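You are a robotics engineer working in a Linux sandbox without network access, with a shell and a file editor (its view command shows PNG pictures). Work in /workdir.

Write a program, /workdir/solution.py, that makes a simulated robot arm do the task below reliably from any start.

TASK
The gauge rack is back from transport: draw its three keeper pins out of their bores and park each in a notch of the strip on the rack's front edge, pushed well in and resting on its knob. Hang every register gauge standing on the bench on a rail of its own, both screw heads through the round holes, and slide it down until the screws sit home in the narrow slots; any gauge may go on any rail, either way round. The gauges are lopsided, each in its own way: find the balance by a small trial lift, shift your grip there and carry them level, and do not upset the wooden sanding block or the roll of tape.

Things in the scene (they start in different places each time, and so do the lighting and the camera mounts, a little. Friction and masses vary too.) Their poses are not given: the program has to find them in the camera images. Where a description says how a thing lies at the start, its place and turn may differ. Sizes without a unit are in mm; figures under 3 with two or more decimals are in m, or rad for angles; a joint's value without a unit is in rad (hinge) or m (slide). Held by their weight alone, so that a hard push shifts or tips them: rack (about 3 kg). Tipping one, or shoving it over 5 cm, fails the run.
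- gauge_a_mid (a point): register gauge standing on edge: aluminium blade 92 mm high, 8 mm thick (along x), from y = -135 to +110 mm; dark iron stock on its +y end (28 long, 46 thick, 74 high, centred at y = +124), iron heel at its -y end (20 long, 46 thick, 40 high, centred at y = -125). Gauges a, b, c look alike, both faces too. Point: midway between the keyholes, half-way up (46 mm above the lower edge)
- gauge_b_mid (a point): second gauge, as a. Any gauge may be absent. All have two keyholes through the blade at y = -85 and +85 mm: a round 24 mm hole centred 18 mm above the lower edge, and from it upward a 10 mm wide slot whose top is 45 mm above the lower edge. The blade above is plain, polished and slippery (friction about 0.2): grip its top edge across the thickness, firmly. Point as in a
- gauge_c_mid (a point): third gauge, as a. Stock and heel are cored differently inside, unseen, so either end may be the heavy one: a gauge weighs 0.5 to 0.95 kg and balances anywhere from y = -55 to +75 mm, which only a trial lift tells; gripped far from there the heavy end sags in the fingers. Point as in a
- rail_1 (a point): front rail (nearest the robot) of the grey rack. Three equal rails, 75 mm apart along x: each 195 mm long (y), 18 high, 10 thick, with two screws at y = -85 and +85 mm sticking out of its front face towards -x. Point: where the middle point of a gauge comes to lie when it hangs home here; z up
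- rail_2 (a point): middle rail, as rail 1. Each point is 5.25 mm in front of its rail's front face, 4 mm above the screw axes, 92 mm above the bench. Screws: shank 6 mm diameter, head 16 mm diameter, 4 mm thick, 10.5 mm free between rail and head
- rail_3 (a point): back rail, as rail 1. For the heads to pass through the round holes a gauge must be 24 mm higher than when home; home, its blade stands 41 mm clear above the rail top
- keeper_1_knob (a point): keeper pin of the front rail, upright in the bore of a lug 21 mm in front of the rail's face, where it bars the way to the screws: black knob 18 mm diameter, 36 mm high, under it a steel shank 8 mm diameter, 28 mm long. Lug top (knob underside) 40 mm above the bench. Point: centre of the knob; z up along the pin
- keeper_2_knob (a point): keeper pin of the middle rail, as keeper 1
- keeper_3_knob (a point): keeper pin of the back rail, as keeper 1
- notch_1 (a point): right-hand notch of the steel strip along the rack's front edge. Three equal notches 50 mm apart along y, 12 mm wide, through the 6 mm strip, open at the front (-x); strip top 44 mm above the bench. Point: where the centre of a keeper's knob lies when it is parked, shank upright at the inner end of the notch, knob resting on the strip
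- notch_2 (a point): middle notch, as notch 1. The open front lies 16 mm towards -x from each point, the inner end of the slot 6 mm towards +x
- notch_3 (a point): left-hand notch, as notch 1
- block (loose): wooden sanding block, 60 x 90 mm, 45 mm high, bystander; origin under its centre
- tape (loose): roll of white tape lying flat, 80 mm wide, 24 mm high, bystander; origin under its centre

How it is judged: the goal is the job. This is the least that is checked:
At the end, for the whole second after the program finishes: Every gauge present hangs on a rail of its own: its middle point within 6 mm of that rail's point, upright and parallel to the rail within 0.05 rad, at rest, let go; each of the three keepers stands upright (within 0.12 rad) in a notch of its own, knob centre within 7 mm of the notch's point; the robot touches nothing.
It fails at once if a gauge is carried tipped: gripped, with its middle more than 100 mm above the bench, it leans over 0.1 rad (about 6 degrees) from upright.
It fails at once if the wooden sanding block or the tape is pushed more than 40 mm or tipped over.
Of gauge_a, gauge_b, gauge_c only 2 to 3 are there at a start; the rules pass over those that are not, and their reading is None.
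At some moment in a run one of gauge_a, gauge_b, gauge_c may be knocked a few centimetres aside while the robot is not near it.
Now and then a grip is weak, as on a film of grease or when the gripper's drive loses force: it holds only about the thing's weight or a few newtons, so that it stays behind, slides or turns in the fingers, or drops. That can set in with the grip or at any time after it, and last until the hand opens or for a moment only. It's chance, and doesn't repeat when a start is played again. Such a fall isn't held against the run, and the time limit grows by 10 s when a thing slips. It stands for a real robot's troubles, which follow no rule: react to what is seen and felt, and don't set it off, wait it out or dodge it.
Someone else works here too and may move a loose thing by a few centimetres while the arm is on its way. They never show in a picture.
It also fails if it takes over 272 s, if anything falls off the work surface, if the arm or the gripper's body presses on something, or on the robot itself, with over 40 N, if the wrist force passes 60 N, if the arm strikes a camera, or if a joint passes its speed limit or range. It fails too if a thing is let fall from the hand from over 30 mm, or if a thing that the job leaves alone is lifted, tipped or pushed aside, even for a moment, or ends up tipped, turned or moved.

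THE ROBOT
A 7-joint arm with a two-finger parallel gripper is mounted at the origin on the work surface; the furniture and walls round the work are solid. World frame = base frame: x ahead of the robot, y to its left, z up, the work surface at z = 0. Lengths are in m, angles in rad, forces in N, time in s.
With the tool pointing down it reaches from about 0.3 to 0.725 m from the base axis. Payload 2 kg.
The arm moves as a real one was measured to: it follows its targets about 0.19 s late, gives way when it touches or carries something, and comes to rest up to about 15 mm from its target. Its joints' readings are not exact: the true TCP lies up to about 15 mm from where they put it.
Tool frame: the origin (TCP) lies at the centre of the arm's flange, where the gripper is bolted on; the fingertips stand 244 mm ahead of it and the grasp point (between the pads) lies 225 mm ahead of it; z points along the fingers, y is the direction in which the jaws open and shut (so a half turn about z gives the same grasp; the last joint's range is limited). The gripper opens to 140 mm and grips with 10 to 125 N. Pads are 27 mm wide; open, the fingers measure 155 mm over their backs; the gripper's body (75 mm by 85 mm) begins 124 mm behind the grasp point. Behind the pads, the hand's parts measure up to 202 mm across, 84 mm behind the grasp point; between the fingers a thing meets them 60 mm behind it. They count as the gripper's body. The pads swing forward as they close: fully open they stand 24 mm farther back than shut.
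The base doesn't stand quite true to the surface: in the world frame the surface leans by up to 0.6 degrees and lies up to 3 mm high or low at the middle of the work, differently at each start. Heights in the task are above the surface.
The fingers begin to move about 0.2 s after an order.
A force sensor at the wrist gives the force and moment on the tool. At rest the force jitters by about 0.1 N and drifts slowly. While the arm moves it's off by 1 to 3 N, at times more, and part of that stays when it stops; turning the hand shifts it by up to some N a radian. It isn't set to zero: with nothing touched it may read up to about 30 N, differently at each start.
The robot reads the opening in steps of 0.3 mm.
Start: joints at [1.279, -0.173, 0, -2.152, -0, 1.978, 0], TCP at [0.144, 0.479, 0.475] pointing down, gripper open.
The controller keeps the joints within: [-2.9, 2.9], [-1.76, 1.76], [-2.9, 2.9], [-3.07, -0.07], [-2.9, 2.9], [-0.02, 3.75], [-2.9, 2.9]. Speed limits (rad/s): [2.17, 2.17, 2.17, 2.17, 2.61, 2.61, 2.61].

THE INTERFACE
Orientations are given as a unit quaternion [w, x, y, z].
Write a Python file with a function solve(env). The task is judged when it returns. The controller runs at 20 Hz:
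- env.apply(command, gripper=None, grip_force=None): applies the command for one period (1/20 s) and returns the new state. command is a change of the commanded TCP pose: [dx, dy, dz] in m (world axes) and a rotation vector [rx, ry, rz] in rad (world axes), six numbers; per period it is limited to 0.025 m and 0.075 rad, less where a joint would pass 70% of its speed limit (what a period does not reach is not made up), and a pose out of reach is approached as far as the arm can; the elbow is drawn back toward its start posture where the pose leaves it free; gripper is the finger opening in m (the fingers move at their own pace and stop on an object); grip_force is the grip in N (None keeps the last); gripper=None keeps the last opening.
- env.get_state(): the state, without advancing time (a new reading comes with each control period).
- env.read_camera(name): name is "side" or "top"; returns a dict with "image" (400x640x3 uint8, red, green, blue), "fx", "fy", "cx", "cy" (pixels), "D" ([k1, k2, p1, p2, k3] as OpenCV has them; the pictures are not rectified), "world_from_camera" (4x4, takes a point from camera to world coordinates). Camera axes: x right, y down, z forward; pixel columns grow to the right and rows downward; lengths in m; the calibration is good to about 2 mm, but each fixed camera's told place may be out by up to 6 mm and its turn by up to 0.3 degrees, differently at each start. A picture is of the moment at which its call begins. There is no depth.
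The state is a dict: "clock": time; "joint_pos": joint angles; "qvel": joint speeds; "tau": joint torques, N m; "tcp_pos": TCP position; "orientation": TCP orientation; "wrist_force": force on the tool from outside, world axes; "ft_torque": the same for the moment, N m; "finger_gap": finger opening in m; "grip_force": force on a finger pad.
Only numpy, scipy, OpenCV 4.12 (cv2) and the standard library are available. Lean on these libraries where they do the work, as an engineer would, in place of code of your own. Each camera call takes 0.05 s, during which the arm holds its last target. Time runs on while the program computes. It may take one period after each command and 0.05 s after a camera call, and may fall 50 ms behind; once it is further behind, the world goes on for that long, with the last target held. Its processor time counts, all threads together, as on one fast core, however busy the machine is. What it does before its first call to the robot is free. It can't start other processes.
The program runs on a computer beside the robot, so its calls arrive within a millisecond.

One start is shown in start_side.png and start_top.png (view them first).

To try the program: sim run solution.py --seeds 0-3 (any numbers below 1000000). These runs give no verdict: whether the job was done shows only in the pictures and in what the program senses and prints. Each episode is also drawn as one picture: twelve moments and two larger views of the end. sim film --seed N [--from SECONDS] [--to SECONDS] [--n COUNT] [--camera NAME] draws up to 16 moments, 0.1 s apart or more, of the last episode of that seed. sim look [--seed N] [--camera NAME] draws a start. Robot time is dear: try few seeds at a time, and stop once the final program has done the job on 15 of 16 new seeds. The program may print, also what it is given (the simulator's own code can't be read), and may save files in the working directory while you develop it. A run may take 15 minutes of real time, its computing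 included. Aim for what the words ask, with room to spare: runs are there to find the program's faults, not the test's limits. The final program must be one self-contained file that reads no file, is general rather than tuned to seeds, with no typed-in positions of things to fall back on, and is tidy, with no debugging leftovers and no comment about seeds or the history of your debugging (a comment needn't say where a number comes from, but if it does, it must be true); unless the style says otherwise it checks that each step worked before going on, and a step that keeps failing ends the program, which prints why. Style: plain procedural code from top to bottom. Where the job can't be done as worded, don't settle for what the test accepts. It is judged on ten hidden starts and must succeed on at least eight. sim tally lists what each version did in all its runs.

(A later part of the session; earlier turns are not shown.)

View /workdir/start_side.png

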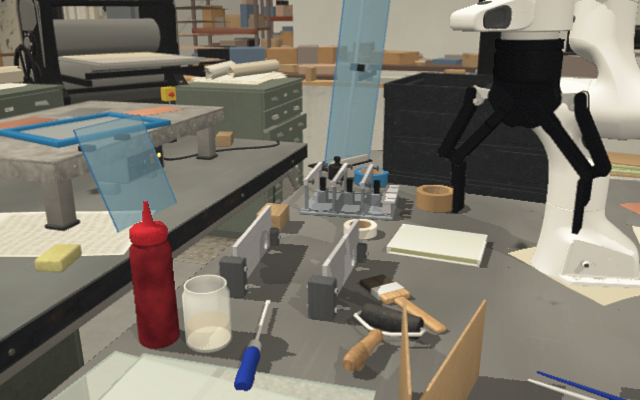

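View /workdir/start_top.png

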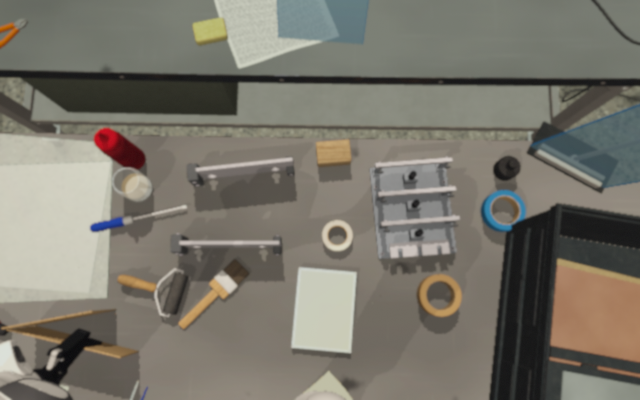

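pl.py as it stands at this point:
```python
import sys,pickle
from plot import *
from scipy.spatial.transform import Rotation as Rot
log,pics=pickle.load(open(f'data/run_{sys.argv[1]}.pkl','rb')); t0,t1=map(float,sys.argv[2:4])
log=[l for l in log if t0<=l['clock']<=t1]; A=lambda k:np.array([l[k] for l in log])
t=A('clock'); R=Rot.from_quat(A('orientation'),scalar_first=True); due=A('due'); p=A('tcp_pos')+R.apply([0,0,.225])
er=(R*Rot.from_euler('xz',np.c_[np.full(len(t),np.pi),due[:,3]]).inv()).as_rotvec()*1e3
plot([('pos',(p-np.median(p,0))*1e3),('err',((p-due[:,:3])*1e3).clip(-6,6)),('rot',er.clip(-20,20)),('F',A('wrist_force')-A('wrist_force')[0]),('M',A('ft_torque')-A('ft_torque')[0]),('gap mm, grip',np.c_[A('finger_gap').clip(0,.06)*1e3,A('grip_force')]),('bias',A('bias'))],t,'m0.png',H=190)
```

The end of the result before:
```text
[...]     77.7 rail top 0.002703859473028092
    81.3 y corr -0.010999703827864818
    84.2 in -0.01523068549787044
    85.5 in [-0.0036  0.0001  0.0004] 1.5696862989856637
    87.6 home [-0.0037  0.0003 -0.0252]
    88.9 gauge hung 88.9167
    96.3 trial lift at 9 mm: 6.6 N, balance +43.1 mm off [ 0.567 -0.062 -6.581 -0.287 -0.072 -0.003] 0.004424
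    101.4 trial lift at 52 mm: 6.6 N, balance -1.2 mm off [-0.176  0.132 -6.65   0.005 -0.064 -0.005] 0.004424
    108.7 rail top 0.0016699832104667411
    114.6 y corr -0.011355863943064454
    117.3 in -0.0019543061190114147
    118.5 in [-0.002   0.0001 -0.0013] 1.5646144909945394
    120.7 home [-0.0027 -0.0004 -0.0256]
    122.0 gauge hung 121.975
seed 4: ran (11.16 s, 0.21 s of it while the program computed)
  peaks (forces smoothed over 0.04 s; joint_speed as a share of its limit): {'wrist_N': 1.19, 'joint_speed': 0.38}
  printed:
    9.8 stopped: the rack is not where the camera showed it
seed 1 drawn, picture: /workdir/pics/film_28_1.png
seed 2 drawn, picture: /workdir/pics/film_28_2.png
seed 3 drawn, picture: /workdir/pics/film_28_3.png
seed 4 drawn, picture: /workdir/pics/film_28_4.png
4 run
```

```bash
cd /workdir; python3 pl.py 4 3 11; mv m0.png m1.png; python3 pl.py 2 138 184; sim film --seed 2 --from 141 --to 168 --n 12; python3 pl.py 1 135 147; mv m0.png m2.png;  python3 pl.py 2 138 184
```

View /workdir/m1.png

View /workdir/m0.png

View /workdir/m2.png

```text
picture: /workdir/pics/part_0_2.png
```

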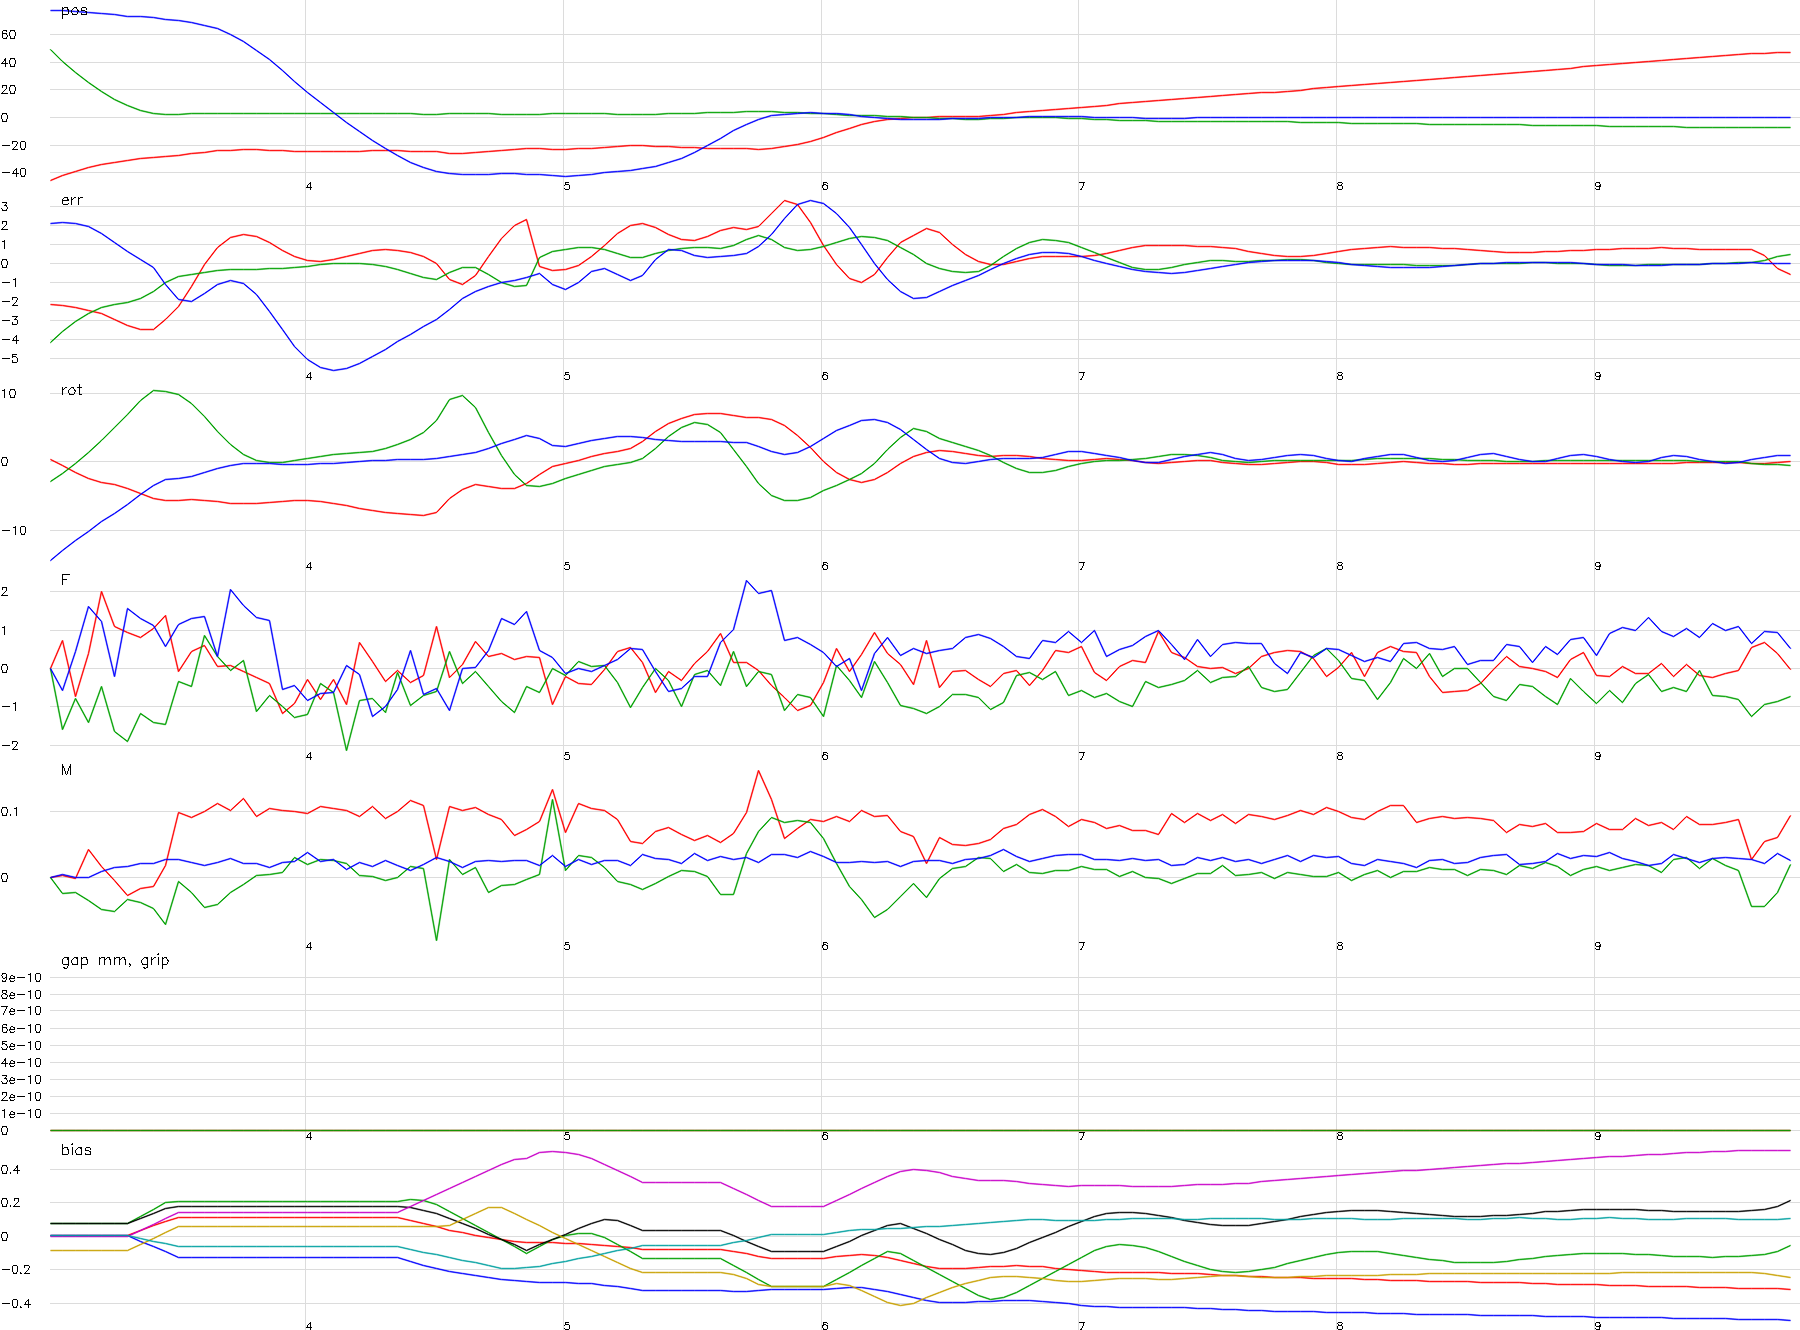

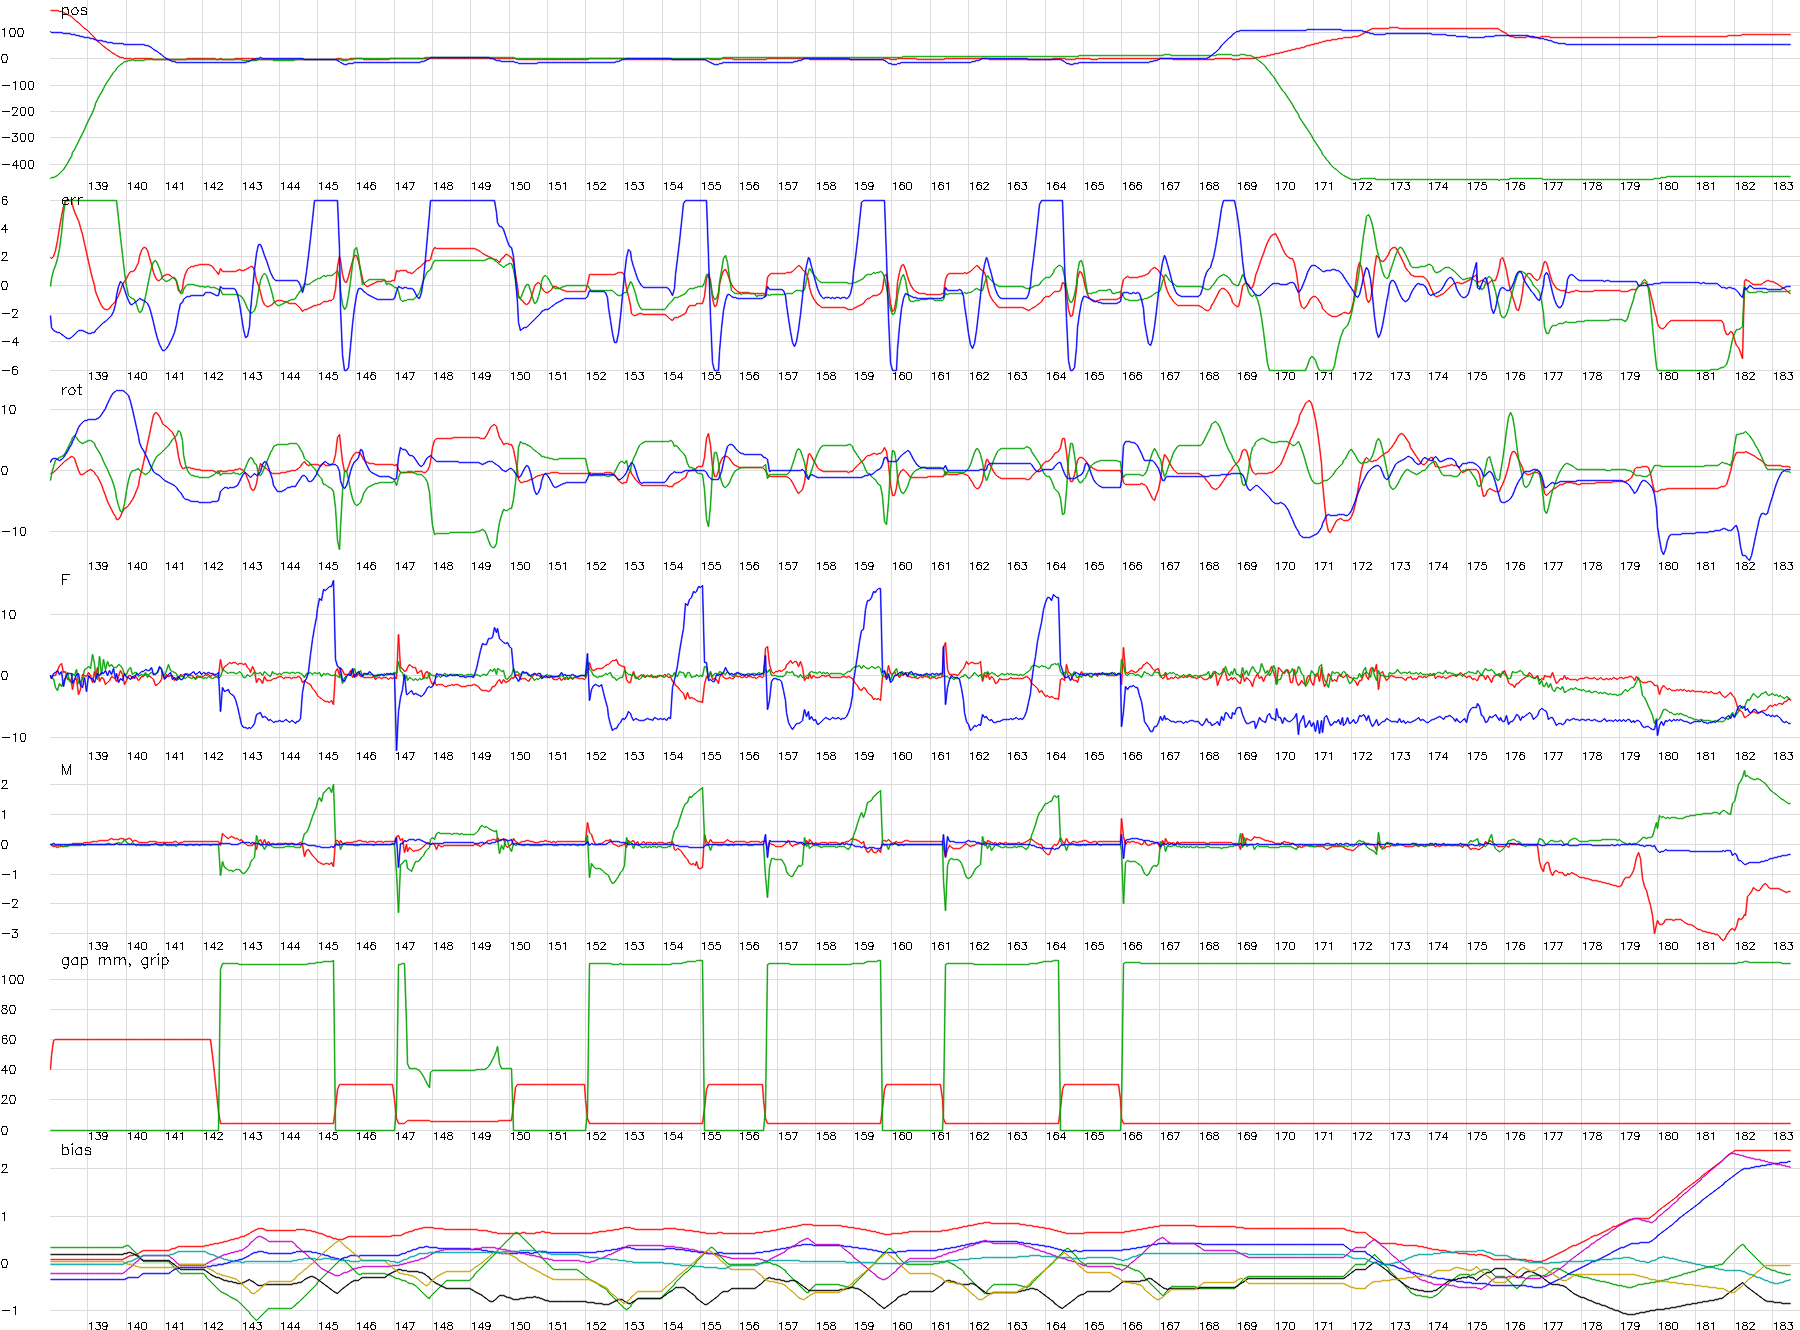

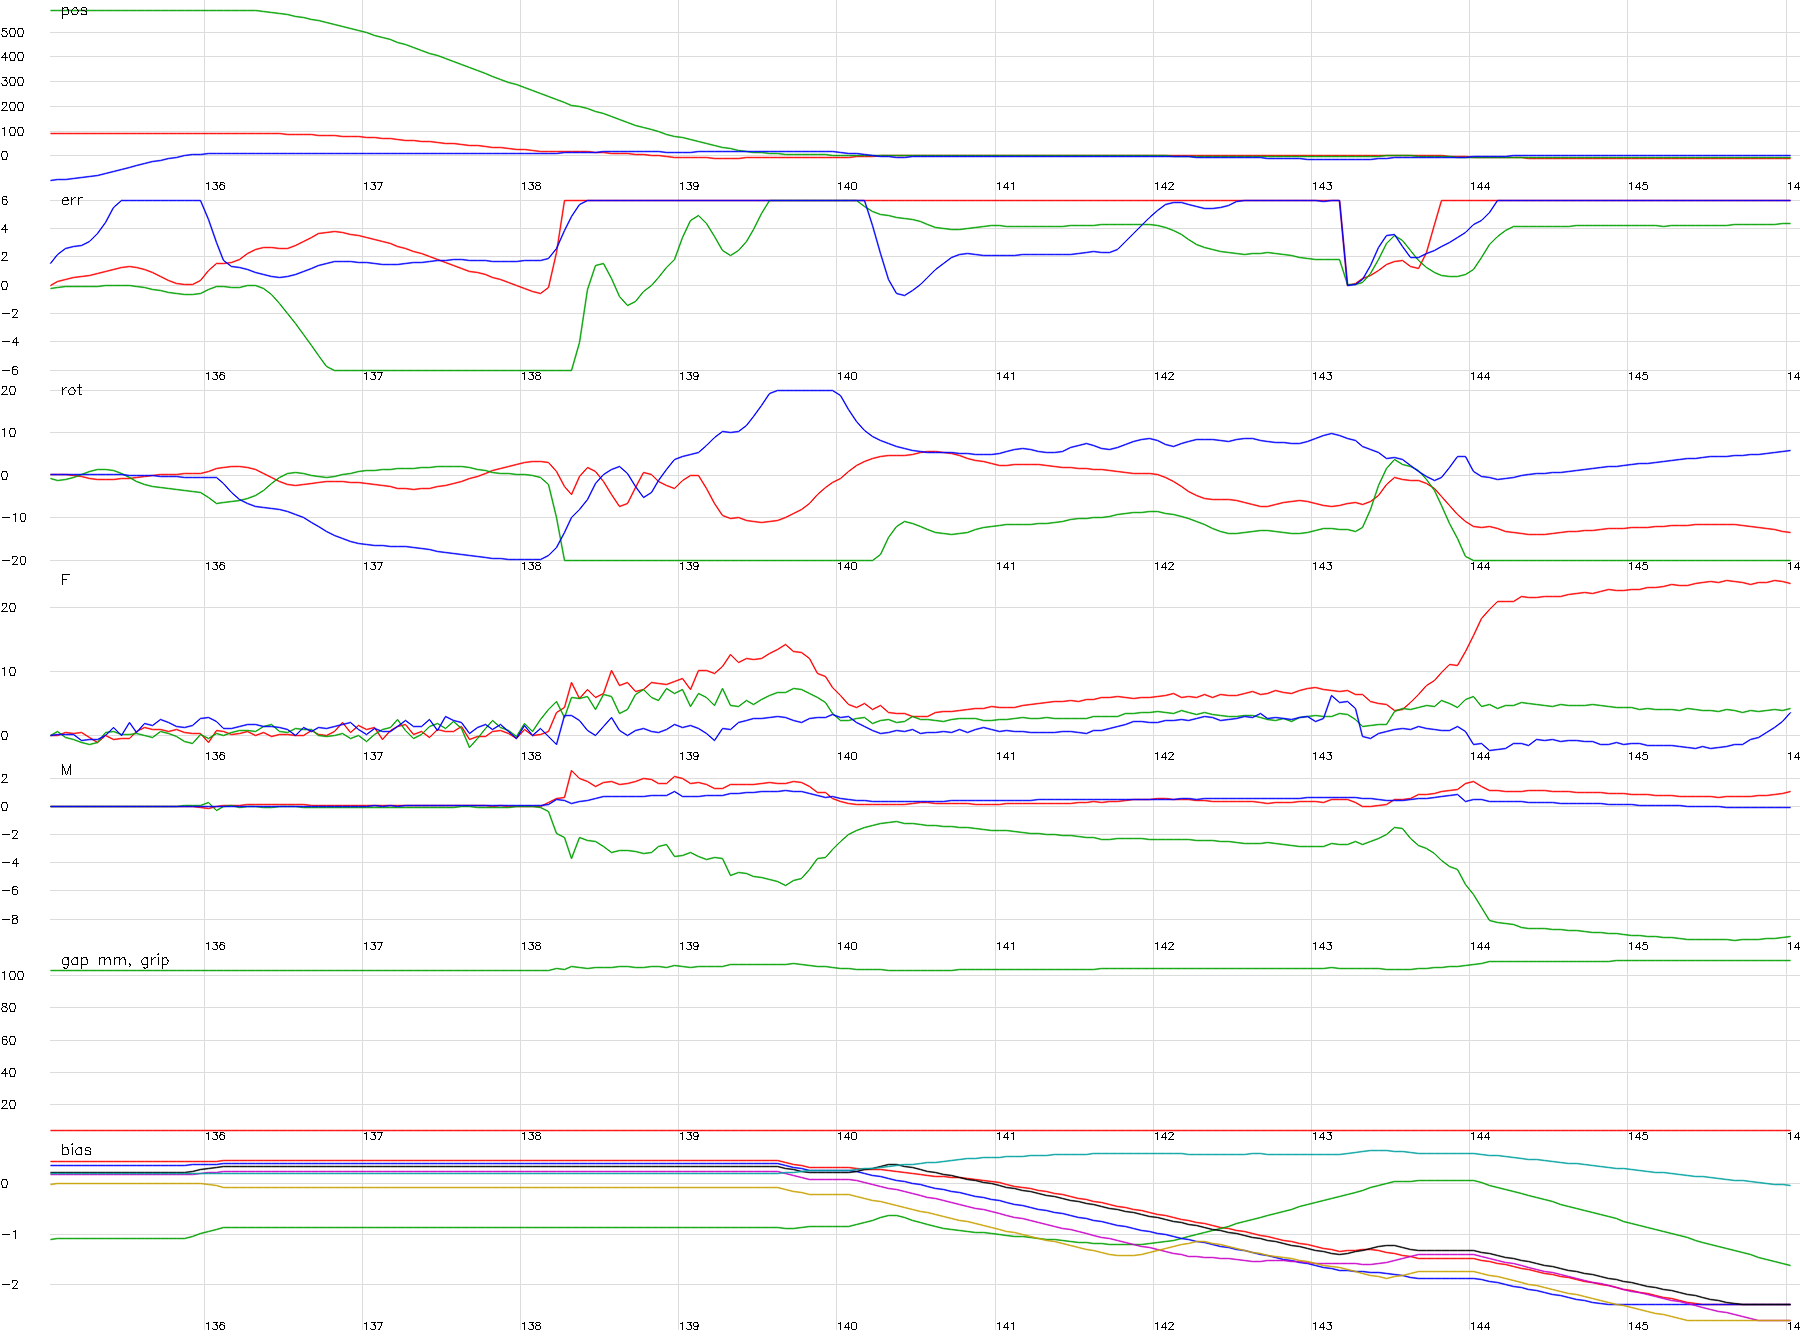

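```bash
cd /workdir; python3 - <<'E'
import pickle,cv2,numpy as np
log,pics=pickle.load(open('data/run_2.pkl','rb'))
cv2.imwrite('m0.png',np.vstack([np.hstack([cv2.resize(p[2]['image'][100:330,130:530,::-1],None,fx=2,fy=2) for p in pics[i:i+2]]) for i in (0,2,4)]))
E
```

View /workdir/pics/part_0_2.png

View /workdir/m0.png

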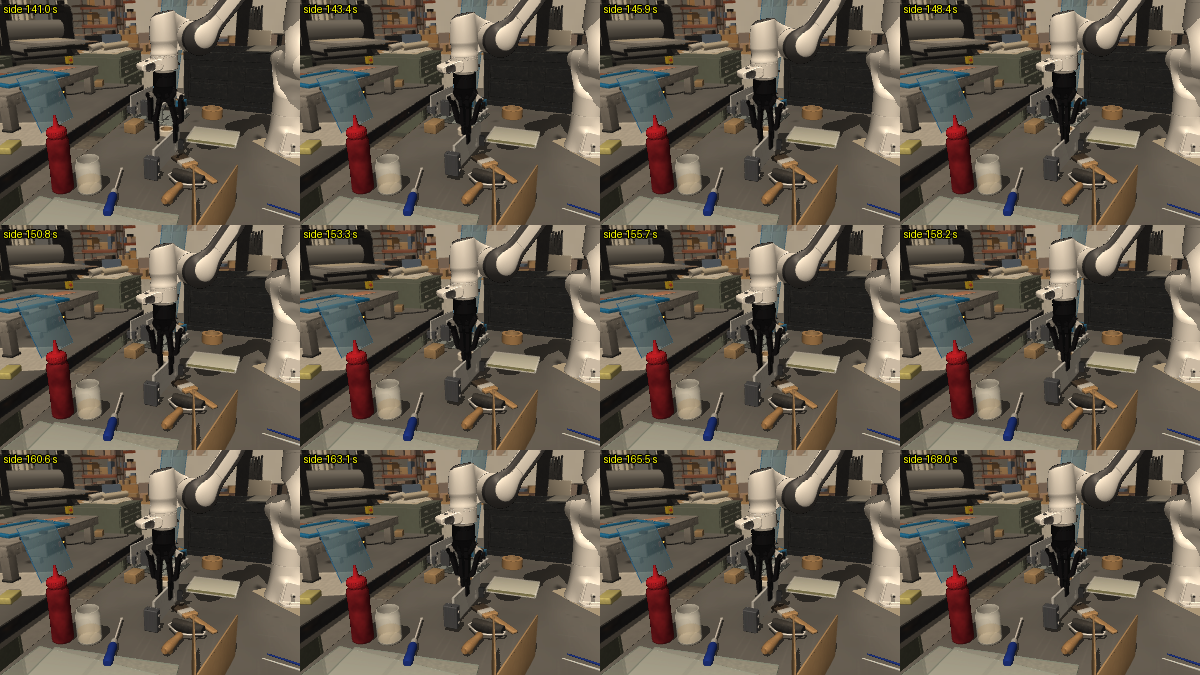

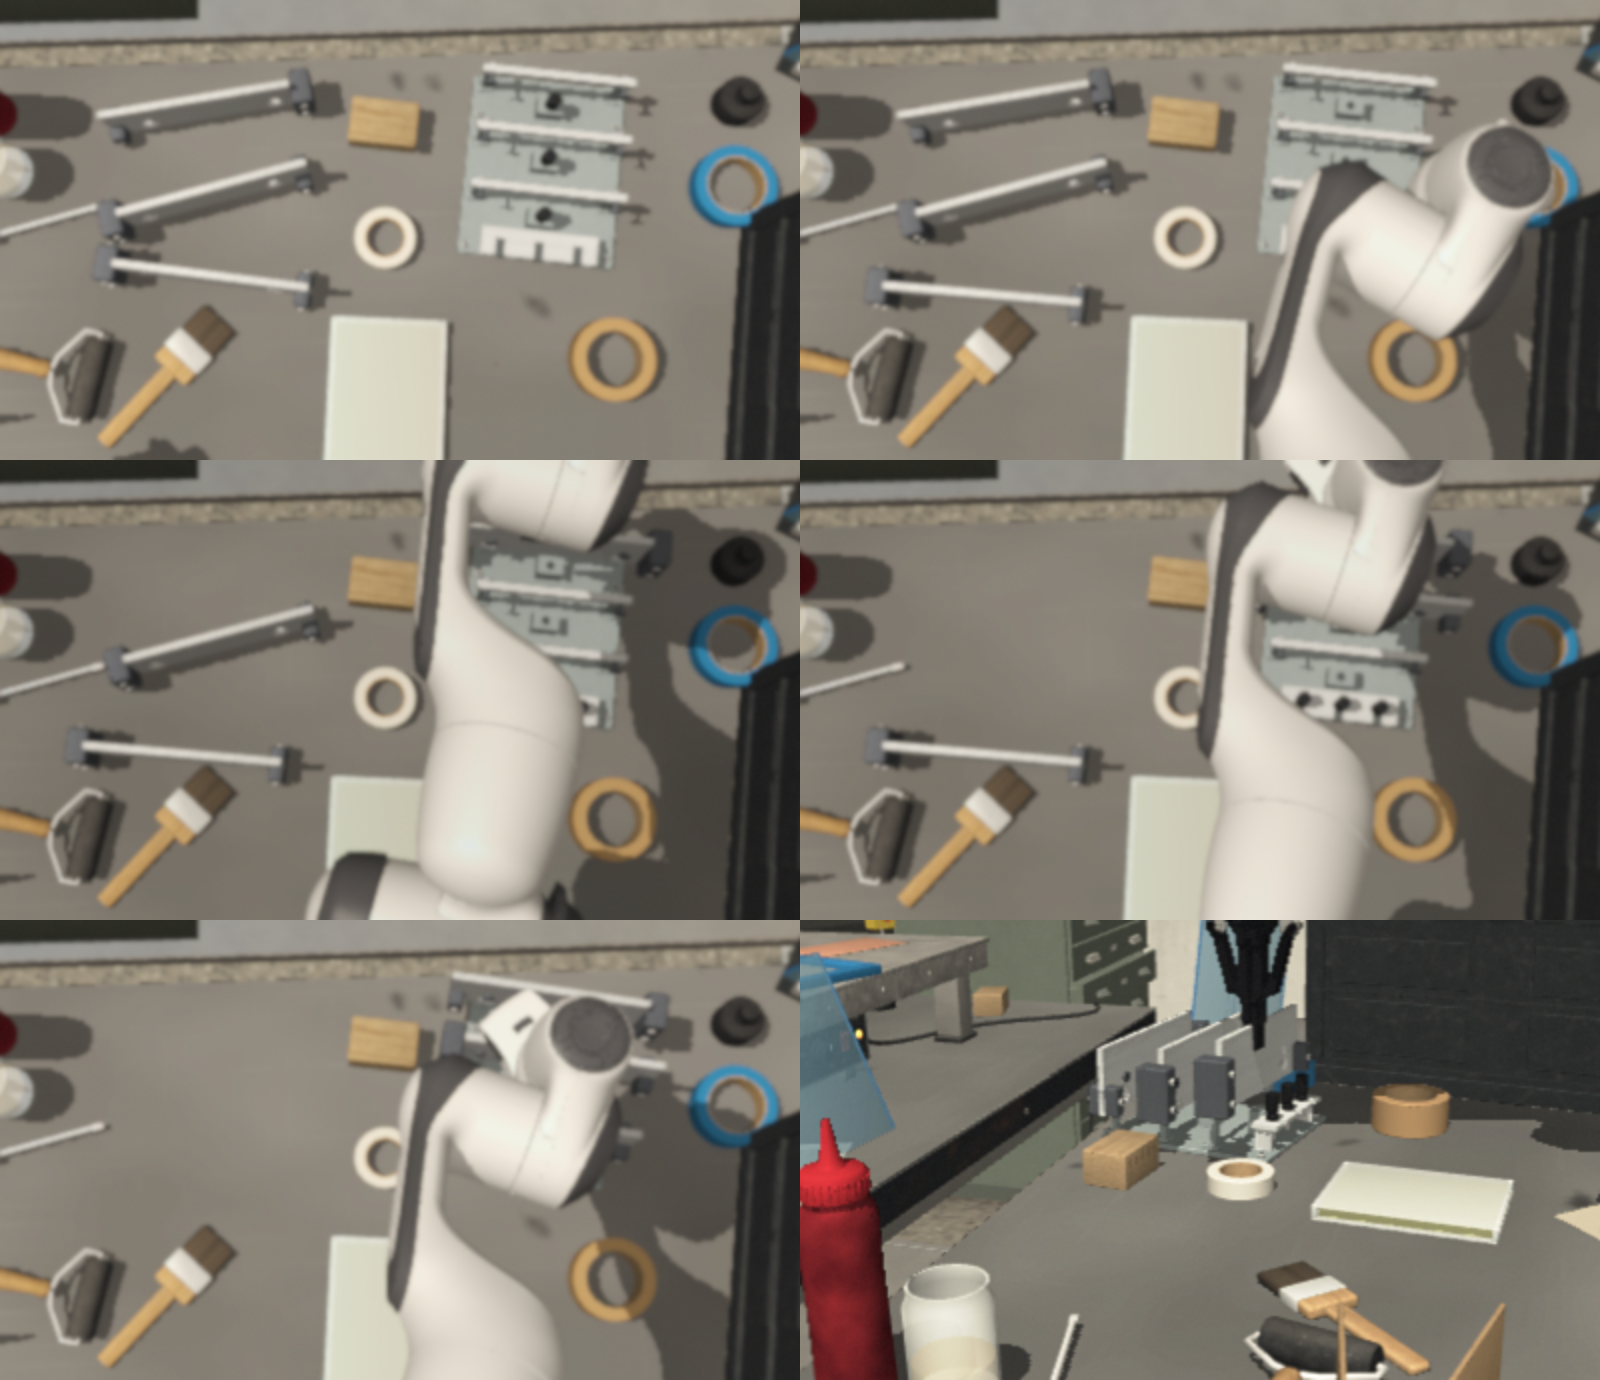

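```bash
cd /workdir; python3 pl.py 2 61 78; sim tally
```

View /workdir/m0.png

```text
version 1, probe.py: 2 runs, on seeds 0-1; peak wrist force 0 N, highest fall 0 mm
version 2, probe.py: 20 runs, on seeds 0-19; peak wrist force 0 N, highest fall 0 mm
version 3, exp1.py: 1 runs, on seeds 0; peak wrist force 17 N, highest fall 0 mm
version 4, dev.py: 1 runs, on seeds 0; peak wrist force 13 N, highest fall 0 mm
version 5, dev.py: 4 runs, on seeds 1-4; peak wrist force 26 N, highest fall 3 mm
The program as it stands hasn't run.
```

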